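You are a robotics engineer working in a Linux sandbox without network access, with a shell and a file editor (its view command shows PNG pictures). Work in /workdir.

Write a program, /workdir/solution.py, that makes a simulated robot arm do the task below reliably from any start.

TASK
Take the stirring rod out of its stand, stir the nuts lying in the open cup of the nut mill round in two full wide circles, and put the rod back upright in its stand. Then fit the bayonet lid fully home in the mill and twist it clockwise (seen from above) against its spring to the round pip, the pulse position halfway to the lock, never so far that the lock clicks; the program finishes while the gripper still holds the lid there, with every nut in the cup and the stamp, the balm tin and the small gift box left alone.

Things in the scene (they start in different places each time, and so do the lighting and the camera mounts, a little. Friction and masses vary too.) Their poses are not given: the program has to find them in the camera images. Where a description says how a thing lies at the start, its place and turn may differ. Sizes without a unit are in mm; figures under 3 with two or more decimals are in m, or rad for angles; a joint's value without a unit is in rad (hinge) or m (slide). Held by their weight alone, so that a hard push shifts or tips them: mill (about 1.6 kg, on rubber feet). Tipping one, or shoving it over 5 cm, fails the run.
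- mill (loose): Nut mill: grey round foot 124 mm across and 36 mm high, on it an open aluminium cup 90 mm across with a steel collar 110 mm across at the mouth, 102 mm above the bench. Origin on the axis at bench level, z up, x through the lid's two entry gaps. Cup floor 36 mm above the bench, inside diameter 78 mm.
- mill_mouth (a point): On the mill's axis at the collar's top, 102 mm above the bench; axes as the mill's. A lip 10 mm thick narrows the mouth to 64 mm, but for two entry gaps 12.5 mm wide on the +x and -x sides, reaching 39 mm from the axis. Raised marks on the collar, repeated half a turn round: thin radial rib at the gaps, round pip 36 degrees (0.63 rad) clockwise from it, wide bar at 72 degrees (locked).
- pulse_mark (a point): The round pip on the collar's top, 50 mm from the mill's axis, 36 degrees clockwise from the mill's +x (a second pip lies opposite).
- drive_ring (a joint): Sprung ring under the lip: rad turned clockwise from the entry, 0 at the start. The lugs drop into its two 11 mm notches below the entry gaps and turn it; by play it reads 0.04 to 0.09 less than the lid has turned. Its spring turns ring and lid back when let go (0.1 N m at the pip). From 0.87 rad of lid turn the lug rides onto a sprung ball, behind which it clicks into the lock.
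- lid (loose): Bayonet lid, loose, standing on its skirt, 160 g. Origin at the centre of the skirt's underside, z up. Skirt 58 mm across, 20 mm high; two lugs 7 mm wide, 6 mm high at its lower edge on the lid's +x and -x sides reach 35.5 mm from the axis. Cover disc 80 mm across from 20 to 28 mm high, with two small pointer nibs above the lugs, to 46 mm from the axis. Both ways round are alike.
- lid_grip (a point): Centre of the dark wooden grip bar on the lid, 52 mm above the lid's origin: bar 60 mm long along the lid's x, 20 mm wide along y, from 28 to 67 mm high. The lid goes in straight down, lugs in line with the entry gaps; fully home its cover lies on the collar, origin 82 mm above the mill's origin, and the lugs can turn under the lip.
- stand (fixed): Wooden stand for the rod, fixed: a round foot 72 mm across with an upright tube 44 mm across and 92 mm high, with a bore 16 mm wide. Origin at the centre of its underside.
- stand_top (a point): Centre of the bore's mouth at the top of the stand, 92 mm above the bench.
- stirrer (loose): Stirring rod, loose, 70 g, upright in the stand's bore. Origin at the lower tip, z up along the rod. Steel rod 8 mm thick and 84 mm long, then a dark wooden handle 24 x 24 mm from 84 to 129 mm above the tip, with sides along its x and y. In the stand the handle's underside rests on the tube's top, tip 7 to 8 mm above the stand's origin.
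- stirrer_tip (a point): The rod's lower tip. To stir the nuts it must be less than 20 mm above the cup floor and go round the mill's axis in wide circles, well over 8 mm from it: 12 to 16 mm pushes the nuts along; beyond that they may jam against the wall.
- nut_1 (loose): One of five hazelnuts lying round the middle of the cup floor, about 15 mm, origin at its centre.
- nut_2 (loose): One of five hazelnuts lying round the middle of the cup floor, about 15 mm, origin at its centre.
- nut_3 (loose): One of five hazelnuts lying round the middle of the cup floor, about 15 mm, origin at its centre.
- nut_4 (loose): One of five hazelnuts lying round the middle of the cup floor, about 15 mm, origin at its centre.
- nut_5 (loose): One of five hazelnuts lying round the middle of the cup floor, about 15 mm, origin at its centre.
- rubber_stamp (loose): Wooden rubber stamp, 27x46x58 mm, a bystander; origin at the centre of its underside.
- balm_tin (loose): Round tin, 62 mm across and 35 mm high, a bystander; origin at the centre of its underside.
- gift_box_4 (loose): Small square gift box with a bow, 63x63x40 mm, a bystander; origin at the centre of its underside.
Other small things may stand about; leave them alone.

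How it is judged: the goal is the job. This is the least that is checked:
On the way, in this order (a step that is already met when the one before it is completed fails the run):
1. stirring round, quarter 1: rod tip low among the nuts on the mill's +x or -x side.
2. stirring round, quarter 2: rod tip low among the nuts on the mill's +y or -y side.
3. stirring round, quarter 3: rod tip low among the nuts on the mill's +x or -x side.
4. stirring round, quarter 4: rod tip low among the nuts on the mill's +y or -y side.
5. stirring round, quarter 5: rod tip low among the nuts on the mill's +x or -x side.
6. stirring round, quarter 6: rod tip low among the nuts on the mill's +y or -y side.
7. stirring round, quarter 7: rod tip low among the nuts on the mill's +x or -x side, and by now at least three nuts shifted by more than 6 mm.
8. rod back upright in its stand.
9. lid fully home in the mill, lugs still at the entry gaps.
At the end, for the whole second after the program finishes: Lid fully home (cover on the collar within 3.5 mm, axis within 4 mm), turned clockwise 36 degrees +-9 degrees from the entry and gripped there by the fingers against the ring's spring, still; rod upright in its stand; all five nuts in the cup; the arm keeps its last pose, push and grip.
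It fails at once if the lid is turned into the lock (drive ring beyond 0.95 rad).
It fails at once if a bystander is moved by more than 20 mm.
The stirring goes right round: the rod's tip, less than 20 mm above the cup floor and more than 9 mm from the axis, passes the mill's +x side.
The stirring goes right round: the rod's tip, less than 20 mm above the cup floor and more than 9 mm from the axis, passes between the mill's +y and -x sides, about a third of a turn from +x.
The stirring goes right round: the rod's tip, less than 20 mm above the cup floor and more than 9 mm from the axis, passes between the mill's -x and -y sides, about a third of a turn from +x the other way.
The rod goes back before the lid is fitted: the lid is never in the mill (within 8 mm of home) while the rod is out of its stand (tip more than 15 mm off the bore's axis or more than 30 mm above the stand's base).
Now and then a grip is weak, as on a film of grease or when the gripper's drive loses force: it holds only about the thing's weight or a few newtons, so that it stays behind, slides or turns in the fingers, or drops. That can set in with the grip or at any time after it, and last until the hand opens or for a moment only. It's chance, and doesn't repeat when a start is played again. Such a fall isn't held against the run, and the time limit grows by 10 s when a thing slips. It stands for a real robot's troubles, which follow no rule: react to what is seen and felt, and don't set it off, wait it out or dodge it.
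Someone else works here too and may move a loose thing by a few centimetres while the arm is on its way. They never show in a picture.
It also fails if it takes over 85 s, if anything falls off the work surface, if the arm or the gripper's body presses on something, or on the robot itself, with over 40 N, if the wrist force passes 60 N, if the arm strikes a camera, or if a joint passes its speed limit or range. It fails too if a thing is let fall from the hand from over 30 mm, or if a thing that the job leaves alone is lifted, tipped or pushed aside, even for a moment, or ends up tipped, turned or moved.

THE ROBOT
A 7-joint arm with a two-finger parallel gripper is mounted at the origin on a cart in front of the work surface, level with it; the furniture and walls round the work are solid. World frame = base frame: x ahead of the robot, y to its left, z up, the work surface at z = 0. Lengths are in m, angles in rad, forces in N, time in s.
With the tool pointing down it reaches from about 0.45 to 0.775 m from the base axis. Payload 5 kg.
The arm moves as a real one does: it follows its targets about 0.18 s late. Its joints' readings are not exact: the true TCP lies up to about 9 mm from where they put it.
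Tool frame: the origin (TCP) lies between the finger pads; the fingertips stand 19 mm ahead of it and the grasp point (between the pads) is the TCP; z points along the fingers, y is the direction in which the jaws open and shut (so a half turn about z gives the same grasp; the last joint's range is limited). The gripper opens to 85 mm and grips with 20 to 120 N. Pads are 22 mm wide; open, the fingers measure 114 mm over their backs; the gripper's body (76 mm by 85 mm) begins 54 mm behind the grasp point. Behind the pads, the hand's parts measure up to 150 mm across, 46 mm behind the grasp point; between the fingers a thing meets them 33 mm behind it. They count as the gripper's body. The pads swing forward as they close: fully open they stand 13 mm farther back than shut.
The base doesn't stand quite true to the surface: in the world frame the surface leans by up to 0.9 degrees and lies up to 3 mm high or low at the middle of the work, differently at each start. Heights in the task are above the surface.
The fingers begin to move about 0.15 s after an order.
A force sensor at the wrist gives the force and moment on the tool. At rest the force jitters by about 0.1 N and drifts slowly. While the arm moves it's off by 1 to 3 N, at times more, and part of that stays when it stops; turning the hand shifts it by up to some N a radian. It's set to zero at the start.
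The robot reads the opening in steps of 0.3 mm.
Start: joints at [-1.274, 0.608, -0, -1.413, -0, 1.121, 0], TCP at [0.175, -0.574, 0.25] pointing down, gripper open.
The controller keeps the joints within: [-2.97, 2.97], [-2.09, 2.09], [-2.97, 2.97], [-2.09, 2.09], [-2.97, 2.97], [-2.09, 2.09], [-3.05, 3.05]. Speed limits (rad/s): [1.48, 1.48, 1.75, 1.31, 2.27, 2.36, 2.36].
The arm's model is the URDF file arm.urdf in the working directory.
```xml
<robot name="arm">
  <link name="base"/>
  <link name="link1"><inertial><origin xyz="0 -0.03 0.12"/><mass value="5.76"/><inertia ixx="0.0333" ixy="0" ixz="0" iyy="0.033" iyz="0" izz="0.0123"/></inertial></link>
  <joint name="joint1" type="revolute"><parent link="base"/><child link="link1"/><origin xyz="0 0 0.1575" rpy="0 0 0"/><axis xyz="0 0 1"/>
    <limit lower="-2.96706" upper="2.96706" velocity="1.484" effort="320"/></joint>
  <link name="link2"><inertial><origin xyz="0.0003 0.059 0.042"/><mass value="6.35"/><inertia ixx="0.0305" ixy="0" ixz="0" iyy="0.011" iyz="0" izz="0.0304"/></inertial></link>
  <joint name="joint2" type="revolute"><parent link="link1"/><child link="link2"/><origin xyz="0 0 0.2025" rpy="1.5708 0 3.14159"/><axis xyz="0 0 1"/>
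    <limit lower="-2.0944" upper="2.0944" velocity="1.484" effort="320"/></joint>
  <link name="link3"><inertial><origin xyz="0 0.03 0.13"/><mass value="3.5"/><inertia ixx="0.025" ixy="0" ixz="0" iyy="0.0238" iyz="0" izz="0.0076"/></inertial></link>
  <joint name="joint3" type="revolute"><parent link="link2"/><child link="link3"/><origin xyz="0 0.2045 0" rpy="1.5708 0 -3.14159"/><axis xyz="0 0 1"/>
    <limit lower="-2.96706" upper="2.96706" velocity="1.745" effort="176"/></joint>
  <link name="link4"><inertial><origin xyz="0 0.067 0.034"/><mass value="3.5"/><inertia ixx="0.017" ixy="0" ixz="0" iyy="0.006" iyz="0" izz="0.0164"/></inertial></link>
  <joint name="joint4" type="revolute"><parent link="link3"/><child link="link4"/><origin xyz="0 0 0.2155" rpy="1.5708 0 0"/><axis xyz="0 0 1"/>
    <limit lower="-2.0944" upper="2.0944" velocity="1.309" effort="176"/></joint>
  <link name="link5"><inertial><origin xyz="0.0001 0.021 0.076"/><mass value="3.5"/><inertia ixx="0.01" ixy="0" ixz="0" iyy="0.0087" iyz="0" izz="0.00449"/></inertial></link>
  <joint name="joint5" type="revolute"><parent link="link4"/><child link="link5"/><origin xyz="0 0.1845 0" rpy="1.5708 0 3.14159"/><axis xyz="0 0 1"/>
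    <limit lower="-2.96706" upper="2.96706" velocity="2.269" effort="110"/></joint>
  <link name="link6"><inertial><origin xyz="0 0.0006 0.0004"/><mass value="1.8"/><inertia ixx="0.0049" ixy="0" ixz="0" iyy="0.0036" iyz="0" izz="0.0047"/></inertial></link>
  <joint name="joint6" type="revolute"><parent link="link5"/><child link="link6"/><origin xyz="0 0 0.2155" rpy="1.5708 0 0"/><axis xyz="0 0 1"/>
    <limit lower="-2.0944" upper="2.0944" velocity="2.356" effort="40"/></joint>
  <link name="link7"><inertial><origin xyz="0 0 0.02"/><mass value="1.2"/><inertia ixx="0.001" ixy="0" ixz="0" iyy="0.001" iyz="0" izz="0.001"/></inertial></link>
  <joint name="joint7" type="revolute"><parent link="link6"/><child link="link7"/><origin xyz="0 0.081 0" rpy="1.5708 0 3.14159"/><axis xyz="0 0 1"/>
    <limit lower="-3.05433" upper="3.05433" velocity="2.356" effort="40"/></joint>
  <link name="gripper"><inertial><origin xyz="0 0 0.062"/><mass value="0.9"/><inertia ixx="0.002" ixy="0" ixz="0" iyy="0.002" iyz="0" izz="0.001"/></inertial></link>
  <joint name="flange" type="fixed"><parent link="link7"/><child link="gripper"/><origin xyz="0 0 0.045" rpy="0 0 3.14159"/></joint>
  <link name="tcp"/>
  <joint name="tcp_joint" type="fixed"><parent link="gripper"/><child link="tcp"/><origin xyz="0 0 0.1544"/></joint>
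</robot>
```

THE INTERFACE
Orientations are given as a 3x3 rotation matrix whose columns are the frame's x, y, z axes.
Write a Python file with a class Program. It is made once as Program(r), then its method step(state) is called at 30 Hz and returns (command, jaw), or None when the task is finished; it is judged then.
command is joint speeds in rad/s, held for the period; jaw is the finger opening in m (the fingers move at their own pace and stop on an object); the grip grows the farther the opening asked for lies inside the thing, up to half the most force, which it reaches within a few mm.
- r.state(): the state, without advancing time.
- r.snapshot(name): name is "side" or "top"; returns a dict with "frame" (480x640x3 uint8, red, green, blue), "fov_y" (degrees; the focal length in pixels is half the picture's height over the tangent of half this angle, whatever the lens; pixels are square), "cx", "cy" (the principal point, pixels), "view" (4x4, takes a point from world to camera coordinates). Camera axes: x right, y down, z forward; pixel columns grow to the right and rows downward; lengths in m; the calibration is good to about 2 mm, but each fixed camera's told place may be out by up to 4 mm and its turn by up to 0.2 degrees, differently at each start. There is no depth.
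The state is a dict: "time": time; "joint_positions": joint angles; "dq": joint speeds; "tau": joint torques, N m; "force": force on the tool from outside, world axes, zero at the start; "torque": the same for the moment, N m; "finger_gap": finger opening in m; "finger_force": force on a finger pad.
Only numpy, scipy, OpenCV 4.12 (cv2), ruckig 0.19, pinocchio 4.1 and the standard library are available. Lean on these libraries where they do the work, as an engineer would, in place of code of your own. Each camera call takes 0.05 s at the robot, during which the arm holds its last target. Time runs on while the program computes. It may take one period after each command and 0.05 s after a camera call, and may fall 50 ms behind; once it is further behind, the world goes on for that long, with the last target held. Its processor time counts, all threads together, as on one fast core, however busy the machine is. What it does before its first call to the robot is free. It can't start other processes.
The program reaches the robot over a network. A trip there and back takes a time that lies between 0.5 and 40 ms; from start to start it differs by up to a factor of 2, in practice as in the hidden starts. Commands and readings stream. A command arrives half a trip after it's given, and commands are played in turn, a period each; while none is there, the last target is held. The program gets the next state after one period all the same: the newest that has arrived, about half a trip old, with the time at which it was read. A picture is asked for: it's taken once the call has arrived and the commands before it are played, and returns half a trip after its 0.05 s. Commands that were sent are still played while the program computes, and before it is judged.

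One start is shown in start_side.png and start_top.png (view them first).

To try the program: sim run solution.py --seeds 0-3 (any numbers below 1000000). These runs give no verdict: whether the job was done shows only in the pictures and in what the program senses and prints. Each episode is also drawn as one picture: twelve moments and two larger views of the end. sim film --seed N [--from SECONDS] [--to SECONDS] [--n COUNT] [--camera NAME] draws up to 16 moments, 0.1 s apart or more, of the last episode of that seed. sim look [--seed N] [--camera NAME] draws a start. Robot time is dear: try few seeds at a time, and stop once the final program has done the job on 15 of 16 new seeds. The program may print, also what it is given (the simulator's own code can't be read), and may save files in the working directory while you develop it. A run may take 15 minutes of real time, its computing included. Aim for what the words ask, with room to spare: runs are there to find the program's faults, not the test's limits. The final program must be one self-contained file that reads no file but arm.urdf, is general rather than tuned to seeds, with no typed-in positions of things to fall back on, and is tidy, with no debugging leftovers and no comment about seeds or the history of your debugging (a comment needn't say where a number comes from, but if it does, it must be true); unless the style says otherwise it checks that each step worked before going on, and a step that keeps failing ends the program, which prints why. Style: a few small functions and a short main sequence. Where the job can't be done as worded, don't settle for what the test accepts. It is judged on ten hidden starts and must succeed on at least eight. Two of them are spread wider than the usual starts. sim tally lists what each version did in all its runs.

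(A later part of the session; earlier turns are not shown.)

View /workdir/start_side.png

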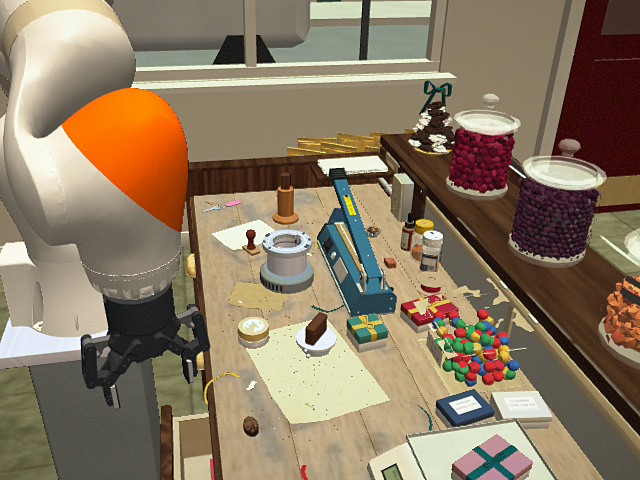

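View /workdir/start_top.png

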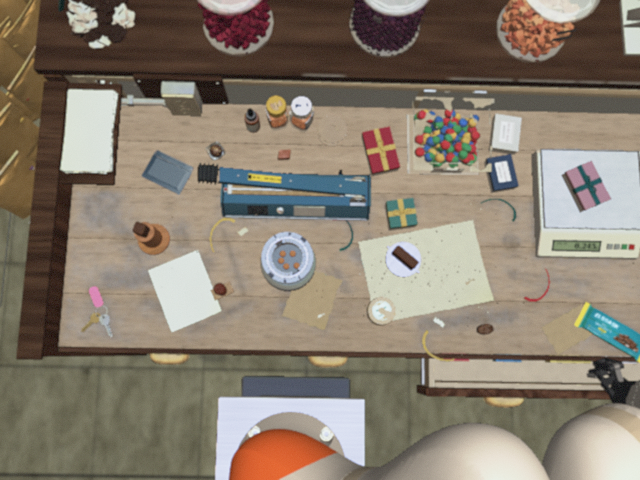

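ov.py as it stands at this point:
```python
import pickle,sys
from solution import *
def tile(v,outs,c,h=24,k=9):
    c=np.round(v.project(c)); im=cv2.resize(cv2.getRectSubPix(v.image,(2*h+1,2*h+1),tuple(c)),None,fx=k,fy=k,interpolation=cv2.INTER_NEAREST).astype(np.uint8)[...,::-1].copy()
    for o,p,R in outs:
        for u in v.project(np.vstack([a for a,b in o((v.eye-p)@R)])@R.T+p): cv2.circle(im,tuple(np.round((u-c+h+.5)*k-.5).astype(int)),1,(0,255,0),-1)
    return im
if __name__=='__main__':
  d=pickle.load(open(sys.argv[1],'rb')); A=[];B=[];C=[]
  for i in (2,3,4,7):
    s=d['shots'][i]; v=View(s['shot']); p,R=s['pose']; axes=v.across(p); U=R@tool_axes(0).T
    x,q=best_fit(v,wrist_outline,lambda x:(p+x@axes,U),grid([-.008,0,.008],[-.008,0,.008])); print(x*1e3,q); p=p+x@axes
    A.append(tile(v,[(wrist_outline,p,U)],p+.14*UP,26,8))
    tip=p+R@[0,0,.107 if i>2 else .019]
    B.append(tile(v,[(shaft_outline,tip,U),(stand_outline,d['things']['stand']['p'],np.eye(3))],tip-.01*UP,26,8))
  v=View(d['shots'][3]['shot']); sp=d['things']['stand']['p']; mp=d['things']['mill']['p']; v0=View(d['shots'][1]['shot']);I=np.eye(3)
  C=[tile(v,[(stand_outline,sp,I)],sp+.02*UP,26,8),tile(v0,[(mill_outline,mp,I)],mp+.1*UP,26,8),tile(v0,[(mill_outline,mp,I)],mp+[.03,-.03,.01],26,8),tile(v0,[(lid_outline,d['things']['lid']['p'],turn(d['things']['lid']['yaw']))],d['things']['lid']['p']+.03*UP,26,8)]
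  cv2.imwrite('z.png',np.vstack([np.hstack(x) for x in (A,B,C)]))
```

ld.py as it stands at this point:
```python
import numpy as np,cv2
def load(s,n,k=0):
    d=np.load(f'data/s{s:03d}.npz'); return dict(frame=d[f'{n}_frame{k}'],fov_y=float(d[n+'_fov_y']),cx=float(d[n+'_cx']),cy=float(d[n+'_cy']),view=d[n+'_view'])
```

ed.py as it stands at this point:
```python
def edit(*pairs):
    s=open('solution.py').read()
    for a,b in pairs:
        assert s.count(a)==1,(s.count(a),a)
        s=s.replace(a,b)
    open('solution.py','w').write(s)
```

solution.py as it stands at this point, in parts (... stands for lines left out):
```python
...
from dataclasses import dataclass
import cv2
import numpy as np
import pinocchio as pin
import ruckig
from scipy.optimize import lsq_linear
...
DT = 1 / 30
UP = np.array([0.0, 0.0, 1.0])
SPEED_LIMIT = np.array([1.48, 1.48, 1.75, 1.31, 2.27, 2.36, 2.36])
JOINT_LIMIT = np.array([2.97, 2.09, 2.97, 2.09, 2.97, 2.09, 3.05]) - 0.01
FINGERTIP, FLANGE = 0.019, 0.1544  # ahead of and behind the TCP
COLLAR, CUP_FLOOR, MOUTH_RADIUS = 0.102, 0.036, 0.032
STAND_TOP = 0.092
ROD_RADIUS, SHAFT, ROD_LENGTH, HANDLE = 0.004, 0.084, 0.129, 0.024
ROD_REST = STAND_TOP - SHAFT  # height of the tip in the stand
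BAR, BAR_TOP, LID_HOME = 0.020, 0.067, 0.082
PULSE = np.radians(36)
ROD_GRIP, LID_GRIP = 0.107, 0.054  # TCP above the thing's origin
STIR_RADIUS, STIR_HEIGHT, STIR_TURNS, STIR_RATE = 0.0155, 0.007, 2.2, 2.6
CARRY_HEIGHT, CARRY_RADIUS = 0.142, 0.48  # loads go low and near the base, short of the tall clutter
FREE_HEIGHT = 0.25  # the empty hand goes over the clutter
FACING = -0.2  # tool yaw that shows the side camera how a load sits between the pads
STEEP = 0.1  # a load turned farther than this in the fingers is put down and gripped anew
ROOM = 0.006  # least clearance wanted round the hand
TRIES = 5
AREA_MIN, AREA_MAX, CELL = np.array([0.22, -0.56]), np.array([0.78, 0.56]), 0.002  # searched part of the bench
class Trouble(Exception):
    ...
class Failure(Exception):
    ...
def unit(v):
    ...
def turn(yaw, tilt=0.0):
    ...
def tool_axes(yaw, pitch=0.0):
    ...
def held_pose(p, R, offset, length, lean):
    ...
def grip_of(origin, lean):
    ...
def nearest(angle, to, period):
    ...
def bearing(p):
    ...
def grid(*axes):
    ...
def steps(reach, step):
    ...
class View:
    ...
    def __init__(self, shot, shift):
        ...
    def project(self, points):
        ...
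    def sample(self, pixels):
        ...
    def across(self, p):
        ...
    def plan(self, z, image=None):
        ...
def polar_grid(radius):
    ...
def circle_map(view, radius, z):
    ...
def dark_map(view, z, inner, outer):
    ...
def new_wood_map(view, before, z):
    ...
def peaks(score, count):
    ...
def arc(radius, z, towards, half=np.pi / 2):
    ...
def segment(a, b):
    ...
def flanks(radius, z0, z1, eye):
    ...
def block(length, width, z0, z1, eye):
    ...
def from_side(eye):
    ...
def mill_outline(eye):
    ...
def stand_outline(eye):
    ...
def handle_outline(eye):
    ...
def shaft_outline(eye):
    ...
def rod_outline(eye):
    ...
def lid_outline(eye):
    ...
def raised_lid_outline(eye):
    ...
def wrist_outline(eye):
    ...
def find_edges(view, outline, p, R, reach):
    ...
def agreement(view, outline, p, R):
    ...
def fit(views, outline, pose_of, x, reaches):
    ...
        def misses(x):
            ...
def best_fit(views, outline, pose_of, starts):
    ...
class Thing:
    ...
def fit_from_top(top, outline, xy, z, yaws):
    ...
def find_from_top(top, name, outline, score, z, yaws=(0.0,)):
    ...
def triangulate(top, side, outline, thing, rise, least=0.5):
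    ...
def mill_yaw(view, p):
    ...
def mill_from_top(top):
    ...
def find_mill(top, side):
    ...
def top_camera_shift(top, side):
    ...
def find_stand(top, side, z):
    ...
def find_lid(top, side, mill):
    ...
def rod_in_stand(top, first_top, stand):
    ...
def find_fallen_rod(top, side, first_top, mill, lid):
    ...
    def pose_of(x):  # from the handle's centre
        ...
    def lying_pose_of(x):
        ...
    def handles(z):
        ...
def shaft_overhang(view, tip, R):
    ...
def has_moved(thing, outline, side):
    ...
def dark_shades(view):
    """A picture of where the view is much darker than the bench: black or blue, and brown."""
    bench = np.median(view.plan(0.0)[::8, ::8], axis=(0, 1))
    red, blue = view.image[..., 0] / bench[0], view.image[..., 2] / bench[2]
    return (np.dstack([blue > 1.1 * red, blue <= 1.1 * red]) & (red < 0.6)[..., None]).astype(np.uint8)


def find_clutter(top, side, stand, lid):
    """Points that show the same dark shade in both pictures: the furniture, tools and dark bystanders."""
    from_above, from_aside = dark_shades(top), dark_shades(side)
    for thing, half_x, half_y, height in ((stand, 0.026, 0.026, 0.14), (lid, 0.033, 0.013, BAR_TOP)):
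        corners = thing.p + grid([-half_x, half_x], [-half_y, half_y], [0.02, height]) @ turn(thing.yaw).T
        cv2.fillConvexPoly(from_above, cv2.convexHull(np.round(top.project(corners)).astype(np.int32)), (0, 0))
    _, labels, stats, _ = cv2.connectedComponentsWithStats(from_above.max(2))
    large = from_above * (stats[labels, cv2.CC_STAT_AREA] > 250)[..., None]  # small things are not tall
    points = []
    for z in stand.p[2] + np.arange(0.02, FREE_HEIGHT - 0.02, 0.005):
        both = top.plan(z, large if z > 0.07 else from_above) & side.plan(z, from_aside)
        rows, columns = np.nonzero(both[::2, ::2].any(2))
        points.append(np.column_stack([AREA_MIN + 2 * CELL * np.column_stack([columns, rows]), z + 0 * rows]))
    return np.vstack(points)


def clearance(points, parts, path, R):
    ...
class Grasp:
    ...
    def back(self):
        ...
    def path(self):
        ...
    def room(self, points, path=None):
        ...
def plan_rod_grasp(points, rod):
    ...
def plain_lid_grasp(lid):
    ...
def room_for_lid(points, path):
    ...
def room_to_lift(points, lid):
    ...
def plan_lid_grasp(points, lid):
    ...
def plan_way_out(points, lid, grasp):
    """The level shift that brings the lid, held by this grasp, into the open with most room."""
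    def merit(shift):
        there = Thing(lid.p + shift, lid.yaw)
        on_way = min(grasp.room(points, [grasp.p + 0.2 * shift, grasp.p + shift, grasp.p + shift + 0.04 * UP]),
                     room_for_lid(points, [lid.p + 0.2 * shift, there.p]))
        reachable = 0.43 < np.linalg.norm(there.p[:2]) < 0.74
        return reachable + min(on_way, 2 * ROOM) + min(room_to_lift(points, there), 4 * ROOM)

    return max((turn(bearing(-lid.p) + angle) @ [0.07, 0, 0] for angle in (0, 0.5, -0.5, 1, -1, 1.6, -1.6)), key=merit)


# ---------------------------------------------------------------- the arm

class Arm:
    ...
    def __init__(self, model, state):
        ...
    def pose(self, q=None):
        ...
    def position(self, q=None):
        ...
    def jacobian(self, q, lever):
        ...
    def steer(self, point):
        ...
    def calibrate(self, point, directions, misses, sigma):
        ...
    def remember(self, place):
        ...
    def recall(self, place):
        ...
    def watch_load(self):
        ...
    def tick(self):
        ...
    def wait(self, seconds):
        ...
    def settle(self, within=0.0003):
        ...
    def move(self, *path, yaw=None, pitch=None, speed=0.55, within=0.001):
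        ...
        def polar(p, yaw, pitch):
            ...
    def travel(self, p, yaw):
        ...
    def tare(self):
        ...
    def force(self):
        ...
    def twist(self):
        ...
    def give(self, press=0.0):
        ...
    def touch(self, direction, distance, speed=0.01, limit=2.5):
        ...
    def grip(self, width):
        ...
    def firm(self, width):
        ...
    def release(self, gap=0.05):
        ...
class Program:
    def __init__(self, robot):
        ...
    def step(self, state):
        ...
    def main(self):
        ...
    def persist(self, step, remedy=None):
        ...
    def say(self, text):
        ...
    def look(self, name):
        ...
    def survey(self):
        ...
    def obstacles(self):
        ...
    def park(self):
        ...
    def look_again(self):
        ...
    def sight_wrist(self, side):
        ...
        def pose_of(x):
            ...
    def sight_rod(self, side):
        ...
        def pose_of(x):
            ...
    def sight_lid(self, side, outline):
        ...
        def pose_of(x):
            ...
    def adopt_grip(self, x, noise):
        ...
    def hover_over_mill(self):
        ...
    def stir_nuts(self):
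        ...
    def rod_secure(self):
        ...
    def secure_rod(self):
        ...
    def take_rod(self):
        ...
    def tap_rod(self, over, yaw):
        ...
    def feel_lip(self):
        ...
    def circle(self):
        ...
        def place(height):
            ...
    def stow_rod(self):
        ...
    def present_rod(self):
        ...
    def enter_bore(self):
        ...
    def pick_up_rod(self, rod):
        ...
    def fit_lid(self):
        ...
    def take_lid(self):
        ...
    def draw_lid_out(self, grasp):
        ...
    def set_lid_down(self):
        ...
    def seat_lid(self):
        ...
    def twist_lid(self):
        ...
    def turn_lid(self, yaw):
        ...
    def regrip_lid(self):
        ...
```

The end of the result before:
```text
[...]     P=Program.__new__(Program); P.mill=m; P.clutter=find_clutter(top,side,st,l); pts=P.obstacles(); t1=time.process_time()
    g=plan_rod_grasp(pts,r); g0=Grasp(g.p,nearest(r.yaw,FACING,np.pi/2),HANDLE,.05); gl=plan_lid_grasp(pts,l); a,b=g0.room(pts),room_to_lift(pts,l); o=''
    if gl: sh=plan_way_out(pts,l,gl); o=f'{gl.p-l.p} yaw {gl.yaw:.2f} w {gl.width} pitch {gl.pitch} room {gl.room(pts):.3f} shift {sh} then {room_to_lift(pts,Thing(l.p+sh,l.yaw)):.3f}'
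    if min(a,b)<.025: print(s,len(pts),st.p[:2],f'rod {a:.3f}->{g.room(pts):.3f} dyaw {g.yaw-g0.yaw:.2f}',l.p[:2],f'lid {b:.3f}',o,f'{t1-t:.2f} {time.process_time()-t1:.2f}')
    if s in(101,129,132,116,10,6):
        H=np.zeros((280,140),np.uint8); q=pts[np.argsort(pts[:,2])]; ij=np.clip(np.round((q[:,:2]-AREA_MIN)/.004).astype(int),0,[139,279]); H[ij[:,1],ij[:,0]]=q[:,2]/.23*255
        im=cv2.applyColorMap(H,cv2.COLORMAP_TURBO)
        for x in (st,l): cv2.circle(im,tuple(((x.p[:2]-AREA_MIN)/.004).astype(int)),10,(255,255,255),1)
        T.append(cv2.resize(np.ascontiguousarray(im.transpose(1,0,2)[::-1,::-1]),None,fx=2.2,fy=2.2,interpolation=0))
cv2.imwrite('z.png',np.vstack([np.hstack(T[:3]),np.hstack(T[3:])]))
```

```bash
cd /workdir && cat > t15.py <<'E'
from ov import *; from ld import *
T=[]
for s in (1,129):
    row=[]
    for c in('top','side'):
        v=View(load(s,c),0.); d=dark_shades(v); im=v.image.astype(np.uint8)[...,::-1].copy()
        m=im.copy(); m[d[...,0]>0]=(255,0,255); m[d[...,1]>0]=(0,200,0)
        row.append(np.vstack([im,m]))
    T.append(np.hstack(row))
cv2.imwrite('z.png',T[0]); cv2.imwrite('z2.png',T[1])
E
python t15.py
```

View /workdir/z.png

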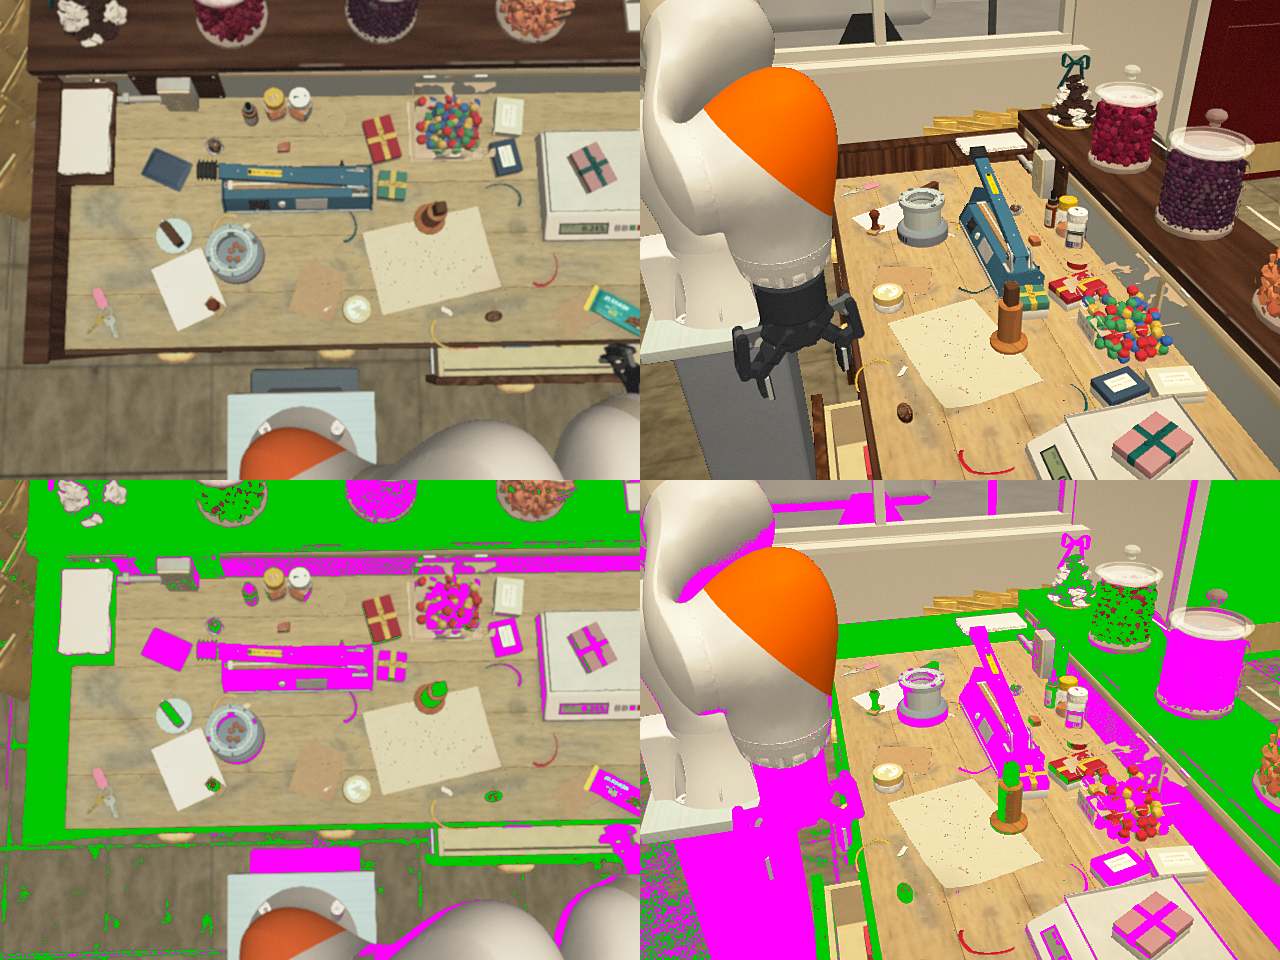

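```bash
cd /workdir && cat > t16.py <<'E'
from ov import *; from ld import *; import glob,sys
np.set_printoptions(precision=3,suppress=True); T=[]
for s in map(int,sys.argv[1:]):
    top,side=View(load(s,'top'),0.),View(load(s,'side'),0.); top.eye=top.eye+top_camera_shift(top,side)
    m=find_mill(top,side); st=find_stand(top,side,m.p[2]); l=find_lid(top,side,m); r=rod_in_stand(top,top,st)
    P=Program.__new__(Program); P.mill=m; P.clutter=find_clutter(top,side,*([m] if 'mill' in find_clutter.__code__.co_varnames else []),st,l); pts=P.obstacles()
    near=pts[(np.linalg.norm(pts[:,:2]-l.p[:2],axis=1)<.11)|(np.linalg.norm(pts[:,:2]-st.p[:2],axis=1)<.11)][::2]
    g0=Grasp(r.p+ROD_GRIP*UP,nearest(r.yaw,FACING,np.pi/2),HANDLE,.05)
    bad=np.array([p for p in near if min(room_to_lift(p[None],l),g0.room(p[None]))<.006]).reshape(-1,3)
    print(s,l.p,st.p,len(bad),bad.mean(0) if len(bad) else '', bad.min(0) if len(bad) else '',bad.max(0) if len(bad) else '')
    row=[]
    for v,(x0,y0) in((top,(40,80)),(side,(180,90))):
        im=v.image.astype(np.uint8)[...,::-1].copy()
        for u in v.project(bad): im[int(u[1]),int(u[0])]=(0,0,255)
        row.append(im[y0:y0+220,x0:x0+(440 if v is top else 260)])
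    T.append(np.hstack(row)); cv2.putText(T[-1],str(s),(5,20),0,.7,(0,255,255),2)
if len(T)%2:T.append(0*T[0])
cv2.imwrite('z.png',np.vstack([np.hstack(T[i:i+2]) for i in range(0,len(T),2)]))
E
python t16.py 1 2 5 7 9 143 146 119 109 133; python t14.py | cut -c1-60 | head -40; python t16.py 1 2 5 7 9 143 146 119 109 133 >/dev/null
```

View /workdir/z.png

```text
1 [ 0.501  0.279 -0.005] [ 0.533 -0.293 -0.007] 0   
2 [ 0.592 -0.258  0.001] [0.433 0.324 0.007] 4 [ 0.639 -0.268  0.219] [ 0.636 -0.276  0.212] [ 0.644 -0.256  0.227]
5 [0.49  0.296 0.006] [ 0.486 -0.417 -0.005] 15 [ 0.488 -0.478  0.206] [ 0.46  -0.488  0.17 ] [ 0.508 -0.472  0.22 ]
7 [0.605 0.324 0.007] [ 0.367 -0.203 -0.   ] 5 [0.605 0.368 0.165] [0.588 0.368 0.165] [0.624 0.368 0.165]
9 [ 0.499 -0.222 -0.001] [ 0.36   0.356 -0.002] 105 [ 0.536 -0.199  0.204] [ 0.52  -0.224  0.108] [ 0.556 -0.168  0.223]
143 [ 0.471  0.333 -0.004] [ 0.589 -0.344 -0.011] 16 [ 0.617 -0.395  0.163] [ 0.604 -0.416  0.149] [ 0.628 -0.324  0.204]
146 [ 0.486  0.344 -0.007] [ 0.466 -0.434 -0.   ] 39 [ 0.471 -0.48   0.213] [ 0.456 -0.508  0.19 ] [ 0.496 -0.464  0.225]
119 [0.58  0.364 0.004] [ 0.389 -0.413 -0.004] 199 [0.597 0.392 0.137] [0.58  0.372 0.081] [0.628 0.412 0.166]
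109 [0.546 0.362 0.002] [ 0.433 -0.415  0.015] 98 [0.592 0.377 0.139] [0.576 0.364 0.095] [0.62  0.392 0.16 ]
133 [ 0.556  0.383 -0.011] [ 0.428 -0.369 -0.005] 108 [0.594 0.394 0.125] [0.584 0.376 0.075] [0.612 0.416 0.15 ]
0 84543 [ 0.454 -0.359] rod 0.100->0.100 dyaw 0.00 [0.543 0.
1 96370 [ 0.533 -0.293] rod 0.010->0.034 dyaw -1.57 [0.501 0
2 99347 [0.433 0.324] rod 0.072->0.072 dyaw 0.00 [ 0.592 -0.
3 104315 [ 0.482 -0.386] rod 0.019->0.019 dyaw 0.00 [0.42  0
5 120173 [ 0.486 -0.417] rod -0.014->0.016 dyaw -1.57 [0.49 
7 91671 [ 0.367 -0.203] rod 0.057->0.057 dyaw 0.00 [0.605 0.
9 101362 [0.36  0.356] rod 0.050->0.050 dyaw -0.00 [ 0.499 -
12 101503 [ 0.324 -0.379] rod 0.038->0.038 dyaw -0.00 [0.478
15 102043 [0.553 0.319] rod 0.018->0.018 dyaw 0.00 [ 0.576 -
101 102019 [ 0.494 -0.389] rod 0.010->0.036 dyaw -1.57 [0.60
103 94332 [0.378 0.235] rod 0.059->0.059 dyaw 0.00 [ 0.559 -
104 98203 [ 0.493 -0.36 ] rod 0.075->0.075 dyaw 0.00 [0.512 
105 94868 [ 0.446 -0.267] rod 0.076->0.076 dyaw 0.00 [0.583 
106 111400 [0.457 0.407] rod 0.010->0.036 dyaw 1.57 [ 0.356 
109 89909 [ 0.433 -0.415] rod 0.014->0.014 dyaw -0.00 [0.546
110 80274 [0.553 0.296] rod 0.001->0.030 dyaw 1.57 [ 0.571 -
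111 92939 [0.385 0.357] rod 0.051->0.051 dyaw 0.00 [ 0.325 -
112 88887 [ 0.488 -0.331] rod 0.086->0.086 dyaw 0.00 [0.391 
114 89539 [0.394 0.148] rod 0.032->0.032 dyaw 0.00 [ 0.421 -
119 92270 [ 0.389 -0.413] rod 0.086->0.086 dyaw 0.00 [0.58  
124 117866 [0.521 0.342] rod 0.024->0.024 dyaw 0.00 [ 0.459 
129 95907 [ 0.443 -0.253] rod 0.040->0.040 dyaw -0.00 [0.588
132 86676 [0.563 0.233] rod -0.018->0.003 dyaw -1.57 [ 0.361
133 73612 [ 0.428 -0.369] rod 0.042->0.042 dyaw 0.00 [0.556 
135 77963 [ 0.472 -0.404] rod 0.085->0.085 dyaw 0.00 [0.567 
136 101939 [ 0.39  -0.372] rod 0.061->0.061 dyaw 0.00 [0.506
138 90290 [0.469 0.441] rod -0.001->0.015 dyaw 1.87 [ 0.457 
140 88640 [0.537 0.39 ] rod 0.011->0.012 dyaw -0.30 [ 0.385 
141 105853 [ 0.483 -0.416] rod 0.023->0.023 dyaw -0.00 [0.38
143 93074 [ 0.589 -0.344] rod -0.004->0.002 dyaw -0.30 [0.47
145 84624 [ 0.449 -0.322] rod 0.073->0.073 dyaw 0.00 [0.46  
146 108494 [ 0.466 -0.434] rod -0.020->-0.008 dyaw -1.57 [0.
```

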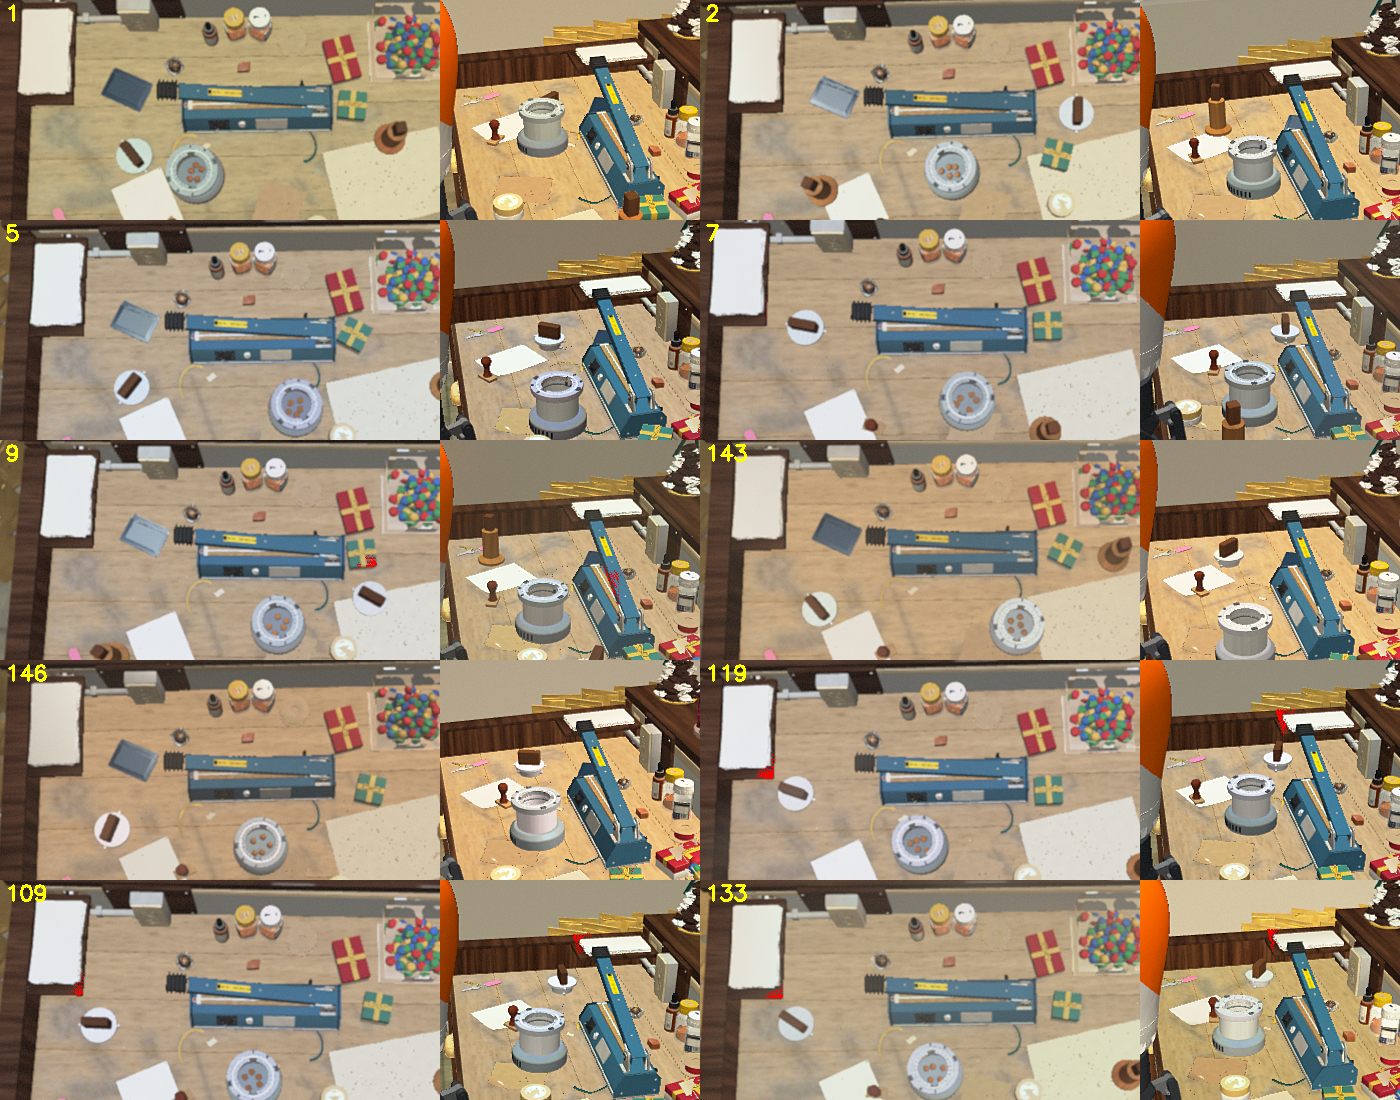

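```bash
cd /workdir && cat > t17.py <<'E'
from ov import *; from ld import *
np.set_printoptions(precision=2,suppress=True)
s=119
top,side=View(load(s,'top'),0.),View(load(s,'side'),0.)
a=cv2.resize(top.image[70:230,30:190].astype(np.uint8)[...,::-1],None,fx=4,fy=4,interpolation=cv2.INTER_CUBIC)
b=cv2.resize(side.image[110:270,280:440].astype(np.uint8)[...,::-1],None,fx=4,fy=4,interpolation=cv2.INTER_CUBIC)
def ray(v,u): return unit(np.linalg.solve(v.matrix,np.r_[u,1]))
for u in ((113,197),(109,186)):
  d=ray(top,u)
  for z in (0.05,0.075,.1,.125,.15,.175):
    p=top.eye+d*(z-top.eye[2])/d[2]; q=(side.project(p)-[280,110])*4
    cv2.circle(b,tuple(q.astype(int)),3,(0,0,255) if u[0]==113 else (255,0,0),-1); cv2.putText(b,str(z),tuple(q.astype(int)+[-45 if u[0]==113 else 5,0]),0,.4,(0,255,255))
  cv2.circle(a,tuple(((np.array(u)-[30,70])*4).astype(int)),3,(0,0,255) if u[0]==113 else (255,0,0),-1)
cv2.imwrite('z.png',np.hstack([a,b]))
for s in (1,9,119,146,133):
  top,side=View(load(s,'top'),0.),View(load(s,'side'),0.)
  for v in (top,side):
    bench=np.median(v.plan(0.0)[::8, ::8], axis=(0, 1)); n=(v.image/bench).reshape(-1,3).astype(np.float32)
    x0,y0,w,h=(150,150,280,70) if v is top else (310,140,130,170)
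    n=(v.image/bench)[y0:y0+h,x0:x0+w].reshape(-1,3).astype(np.float32); n=n[n[:,0]<.6]
    _,l,c=cv2.kmeans(n,7,None,(3,20,.01),3,cv2.KMEANS_PP_CENTERS)
    print(s,bench,' '.join(f'{c[i]}{(l==i).sum()}' for i in np.argsort(c[:,0])))
E
python t17.py
```

View /workdir/z.png

```text
1 [181.25 163.83 122.04] [0.29 0.31 0.4 ]597 [0.3  0.46 0.69]1277 [0.39 0.55 0.82]1339 [0.42 0.69 1.03]2796 [0.47 0.82 0.9 ]378 [0.49 0.49 0.56]239 [0.51 0.64 0.87]560
1 [218.36 177.02 116.71] [0.18 0.35 0.6 ]827 [0.23 0.17 0.18]1485 [0.23 0.49 0.83]1477 [0.33 0.71 1.22]1871 [0.41 0.3  0.28]1823 [0.45 0.77 0.98]492 [0.51 0.57 0.72]595
9 [178.06 158.69 135.61] [0.28 0.33 0.4 ]552 [0.3  0.49 0.67]1141 [0.4  0.61 0.84]538 [0.42 0.73 1.09]2482 [0.5  0.78 0.91]536 [0.5  0.52 0.56]282 [0.54 0.76 1.05]269
9 [193.5  168.78 131.36] [0.28 0.25 0.24]1217 [0.29 0.38 0.48]646 [0.32 0.49 0.7 ]1713 [0.4  0.78 1.14]2086 [0.41 0.33 0.3 ]1862 [0.5  0.42 0.38]1195 [0.54 0.62 0.7 ]872
119 [182.28 159.71 135.03] [0.26 0.31 0.38]151 [0.33 0.54 0.76]1040 [0.39 0.64 0.94]436 [0.39 0.44 0.52]508 [0.43 0.74 1.09]2580 [0.5  0.78 0.91]573 [0.53 0.58 0.65]192
119 [193.82 168.06 131.23] [0.18 0.3  0.43]597 [0.22 0.47 0.72]1625 [0.23 0.16 0.13]1705 [0.33 0.75 1.19]1815 [0.39 0.76 0.96]445 [0.43 0.3  0.25]1864 [0.52 0.57 0.65]916
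146 [185.6  154.33 120.74] [0.35 0.38 0.44]407 [0.36 0.44 0.57]1241 [0.44 0.55 0.71]769 [0.45 0.7  1.02]1842 [0.48 0.75 1.09]855 [0.5  0.64 0.83]738 [0.55 0.76 0.99]1098
146 [221.68 178.64 123.62] [0.17 0.33 0.55]1444 [0.19 0.15 0.16]1313 [0.24 0.49 0.82]1079 [0.33 0.71 1.18]1928 [0.39 0.29 0.27]2298 [0.51 0.55 0.63]1163 [0.51 0.65 0.84]1196
133 [181.32 162.05 132.49] [0.42 0.44 0.49]447 [0.43 0.6  0.8 ]935 [0.46 0.54 0.65]334 [0.48 0.69 0.94]429 [0.49 0.75 1.05]2453 [0.51 0.83 0.91]347 [0.55 0.69 0.83]237
133 [192.58 167.15 113.05] [0.19 0.32 0.53]561 [0.23 0.16 0.15]1098 [0.24 0.5  0.86]1016 [0.32 0.65 1.06]1756 [0.33 0.73 1.28]1239 [0.41 0.29 0.26]2087 [0.51 0.55 0.69]384
```

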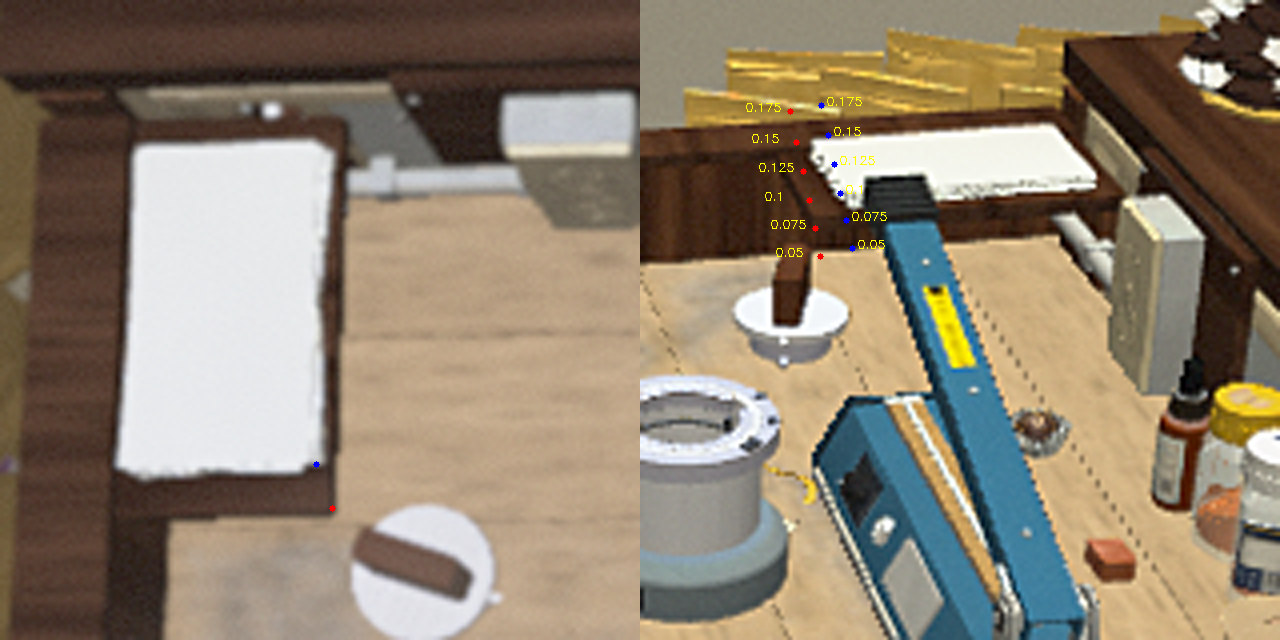

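```bash
cd /workdir && python - <<'E'
from ed import edit
edit(('''    red, blue = view.image[..., 0] / bench[0], view.image[..., 2] / bench[2]
    return (np.dstack([blue > 1.1 * red, blue <= 1.1 * red]) & (red < 0.6)[..., None]).astype(np.uint8)
''','''    red, green, blue = cv2.split(view.image / bench)
    brown, greenish = blue <= 1.1 * red, (green > 1.35 * red) & (blue < 1.3 * green)
    return (np.dstack([~brown & ~greenish, brown]) & (red < 0.6)[..., None]).astype(np.uint8)
'''),
('''    _, labels, stats, _ = cv2.connectedComponentsWithStats(from_above.max(2))
    large = from_above * (stats[labels, cv2.CC_STAT_AREA] > 250)[..., None]  # small things are not tall
''','''    _, labels, stats, _ = cv2.connectedComponentsWithStats(cv2.morphologyEx(from_above.max(2), cv2.MORPH_OPEN, None))
    large = from_above * ((stats[labels, cv2.CC_STAT_AREA] > 2500) & (labels > 0))[..., None]  # only these count as tall
'''),
('''    return max((turn(bearing(-lid.p) + angle) @ [0.07, 0, 0] for angle in (0, 0.5, -0.5, 1, -1, 1.6, -1.6)), key=merit)''',
'''    shifts = [turn(bearing(-lid.p) + angle) @ [length, 0, 0] for length in (0.06, 0.1) for angle in (0, 0.6, -0.6, 1.3, -1.3)]
    return max(shifts, key=merit)'''),
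('min(room_to_lift(points, there), 4 * ROOM)','min(room_to_lift(points, there), 3 * ROOM)'))
E
python t14.py
```

View /workdir/z.png

```text
7 77128 [ 0.367 -0.203] rod 0.057->0.057 dyaw 0.00 [0.605 0.324] lid 0.002 [-0.003 -0.018  0.06 ] yaw 1.39 w 0.02 pitch 0.0 room 0.023 shift [-0.053 -0.028  0.   ] then 0.034 0.16 0.66
9 87310 [0.36  0.356] rod 0.050->0.050 dyaw -0.00 [ 0.499 -0.222] lid 0.019  0.16 0.08
12 84054 [ 0.324 -0.379] rod 0.057->0.057 dyaw -0.00 [0.478 0.398] lid 0.016  0.17 0.08
15 67731 [0.553 0.319] rod 0.018->0.018 dyaw 0.00 [ 0.576 -0.363] lid 0.027  0.16 0.04
101 87557 [ 0.494 -0.389] rod 0.097->0.097 dyaw 0.00 [0.607 0.373] lid -0.038 [-0.002 -0.005  0.06 ] yaw 1.25 w 0.06 pitch 0.5 room 0.004 shift [-0.085 -0.052  0.   ] then 0.017 0.16 0.80
104 83215 [ 0.493 -0.36 ] rod 0.100->0.100 dyaw 0.00 [0.512 0.366] lid 0.004 [-0.007 -0.017  0.06 ] yaw 1.19 w 0.02 pitch 0.0 room 0.022 shift [-0.049 -0.035  0.   ] then 0.061 0.25 1.28
105 83106 [ 0.446 -0.267] rod 0.076->0.076 dyaw 0.00 [0.583 0.324] lid 0.001 [ 0.009 -0.016  0.06 ] yaw -1.05 w 0.02 pitch -0.0 room 0.014 shift [-0.052 -0.029  0.   ] then 0.034 0.17 0.71
106 96749 [0.457 0.407] rod 0.010->0.036 dyaw 1.57 [ 0.356 -0.242] lid 0.037  0.17 0.24
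109 80710 [ 0.433 -0.415] rod 0.100->0.100 dyaw -0.00 [0.546 0.362] lid -0.017 [-0.    -0.018  0.06 ] yaw 1.55 w 0.02 pitch 0.25 room 0.013 shift [-0.05  -0.033  0.   ] then 0.020 0.17 0.79
110 73801 [0.553 0.296] rod 0.001->0.030 dyaw 1.57 [ 0.571 -0.24 ] lid 0.006 [ 0.    -0.005  0.06 ] yaw -1.49 w 0.06 pitch -0.0 room 0.037 shift [-0.059 -0.012  0.   ] then 0.022 0.16 0.77
112 76879 [ 0.488 -0.331] rod 0.086->0.086 dyaw 0.00 [0.391 0.274] lid 0.021  0.17 0.02
114 79992 [0.394 0.148] rod 0.032->0.032 dyaw 0.00 [ 0.421 -0.174] lid 0.019  0.17 0.07
119 81580 [ 0.389 -0.413] rod 0.086->0.086 dyaw 0.00 [0.58  0.364] lid -0.031 [-0.006 -0.017  0.06 ] yaw 1.22 w 0.02 pitch 0.25 room 0.012 shift [-0.051 -0.032  0.   ] then 0.023 0.17 0.88
124 104605 [0.521 0.342] rod 0.024->0.024 dyaw 0.00 [ 0.459 -0.375] lid 0.071  0.17 0.06
129 79602 [ 0.443 -0.253] rod 0.040->0.040 dyaw -0.00 [0.588 0.244] lid 0.010  0.27 0.08
132 78873 [0.563 0.233] rod 0.011->0.037 dyaw -1.57 [ 0.361 -0.352] lid 0.046  0.26 0.16
133 48591 [ 0.428 -0.369] rod 0.100->0.100 dyaw 0.00 [0.556 0.383] lid -0.014 [-0.01  -0.015  0.06 ] yaw 0.97 w 0.02 pitch 0.25 room 0.017 shift [-0.049 -0.034  0.   ] then 0.040 0.26 0.88
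135 70192 [ 0.472 -0.404] rod 0.100->0.100 dyaw 0.00 [0.567 0.317] lid 0.010  0.24 0.04
136 81483 [ 0.39  -0.372] rod 0.080->0.080 dyaw 0.00 [0.506 0.292] lid 0.023  0.17 0.04
138 79057 [0.469 0.441] rod -0.001->0.015 dyaw 1.87 [ 0.457 -0.384] lid 0.076  0.17 0.21
140 74531 [0.537 0.39 ] rod 0.011->0.012 dyaw -0.30 [ 0.385 -0.193] lid 0.064  0.19 0.21
145 75008 [ 0.449 -0.322] rod 0.095->0.095 dyaw 0.00 [0.46  0.403] lid -0.002 [-0.001  0.005  0.06 ] yaw 1.84 w 0.06 pitch -0.0 room 0.025 shift [-0.045 -0.04   0.   ] then 0.037 0.16 0.90
```

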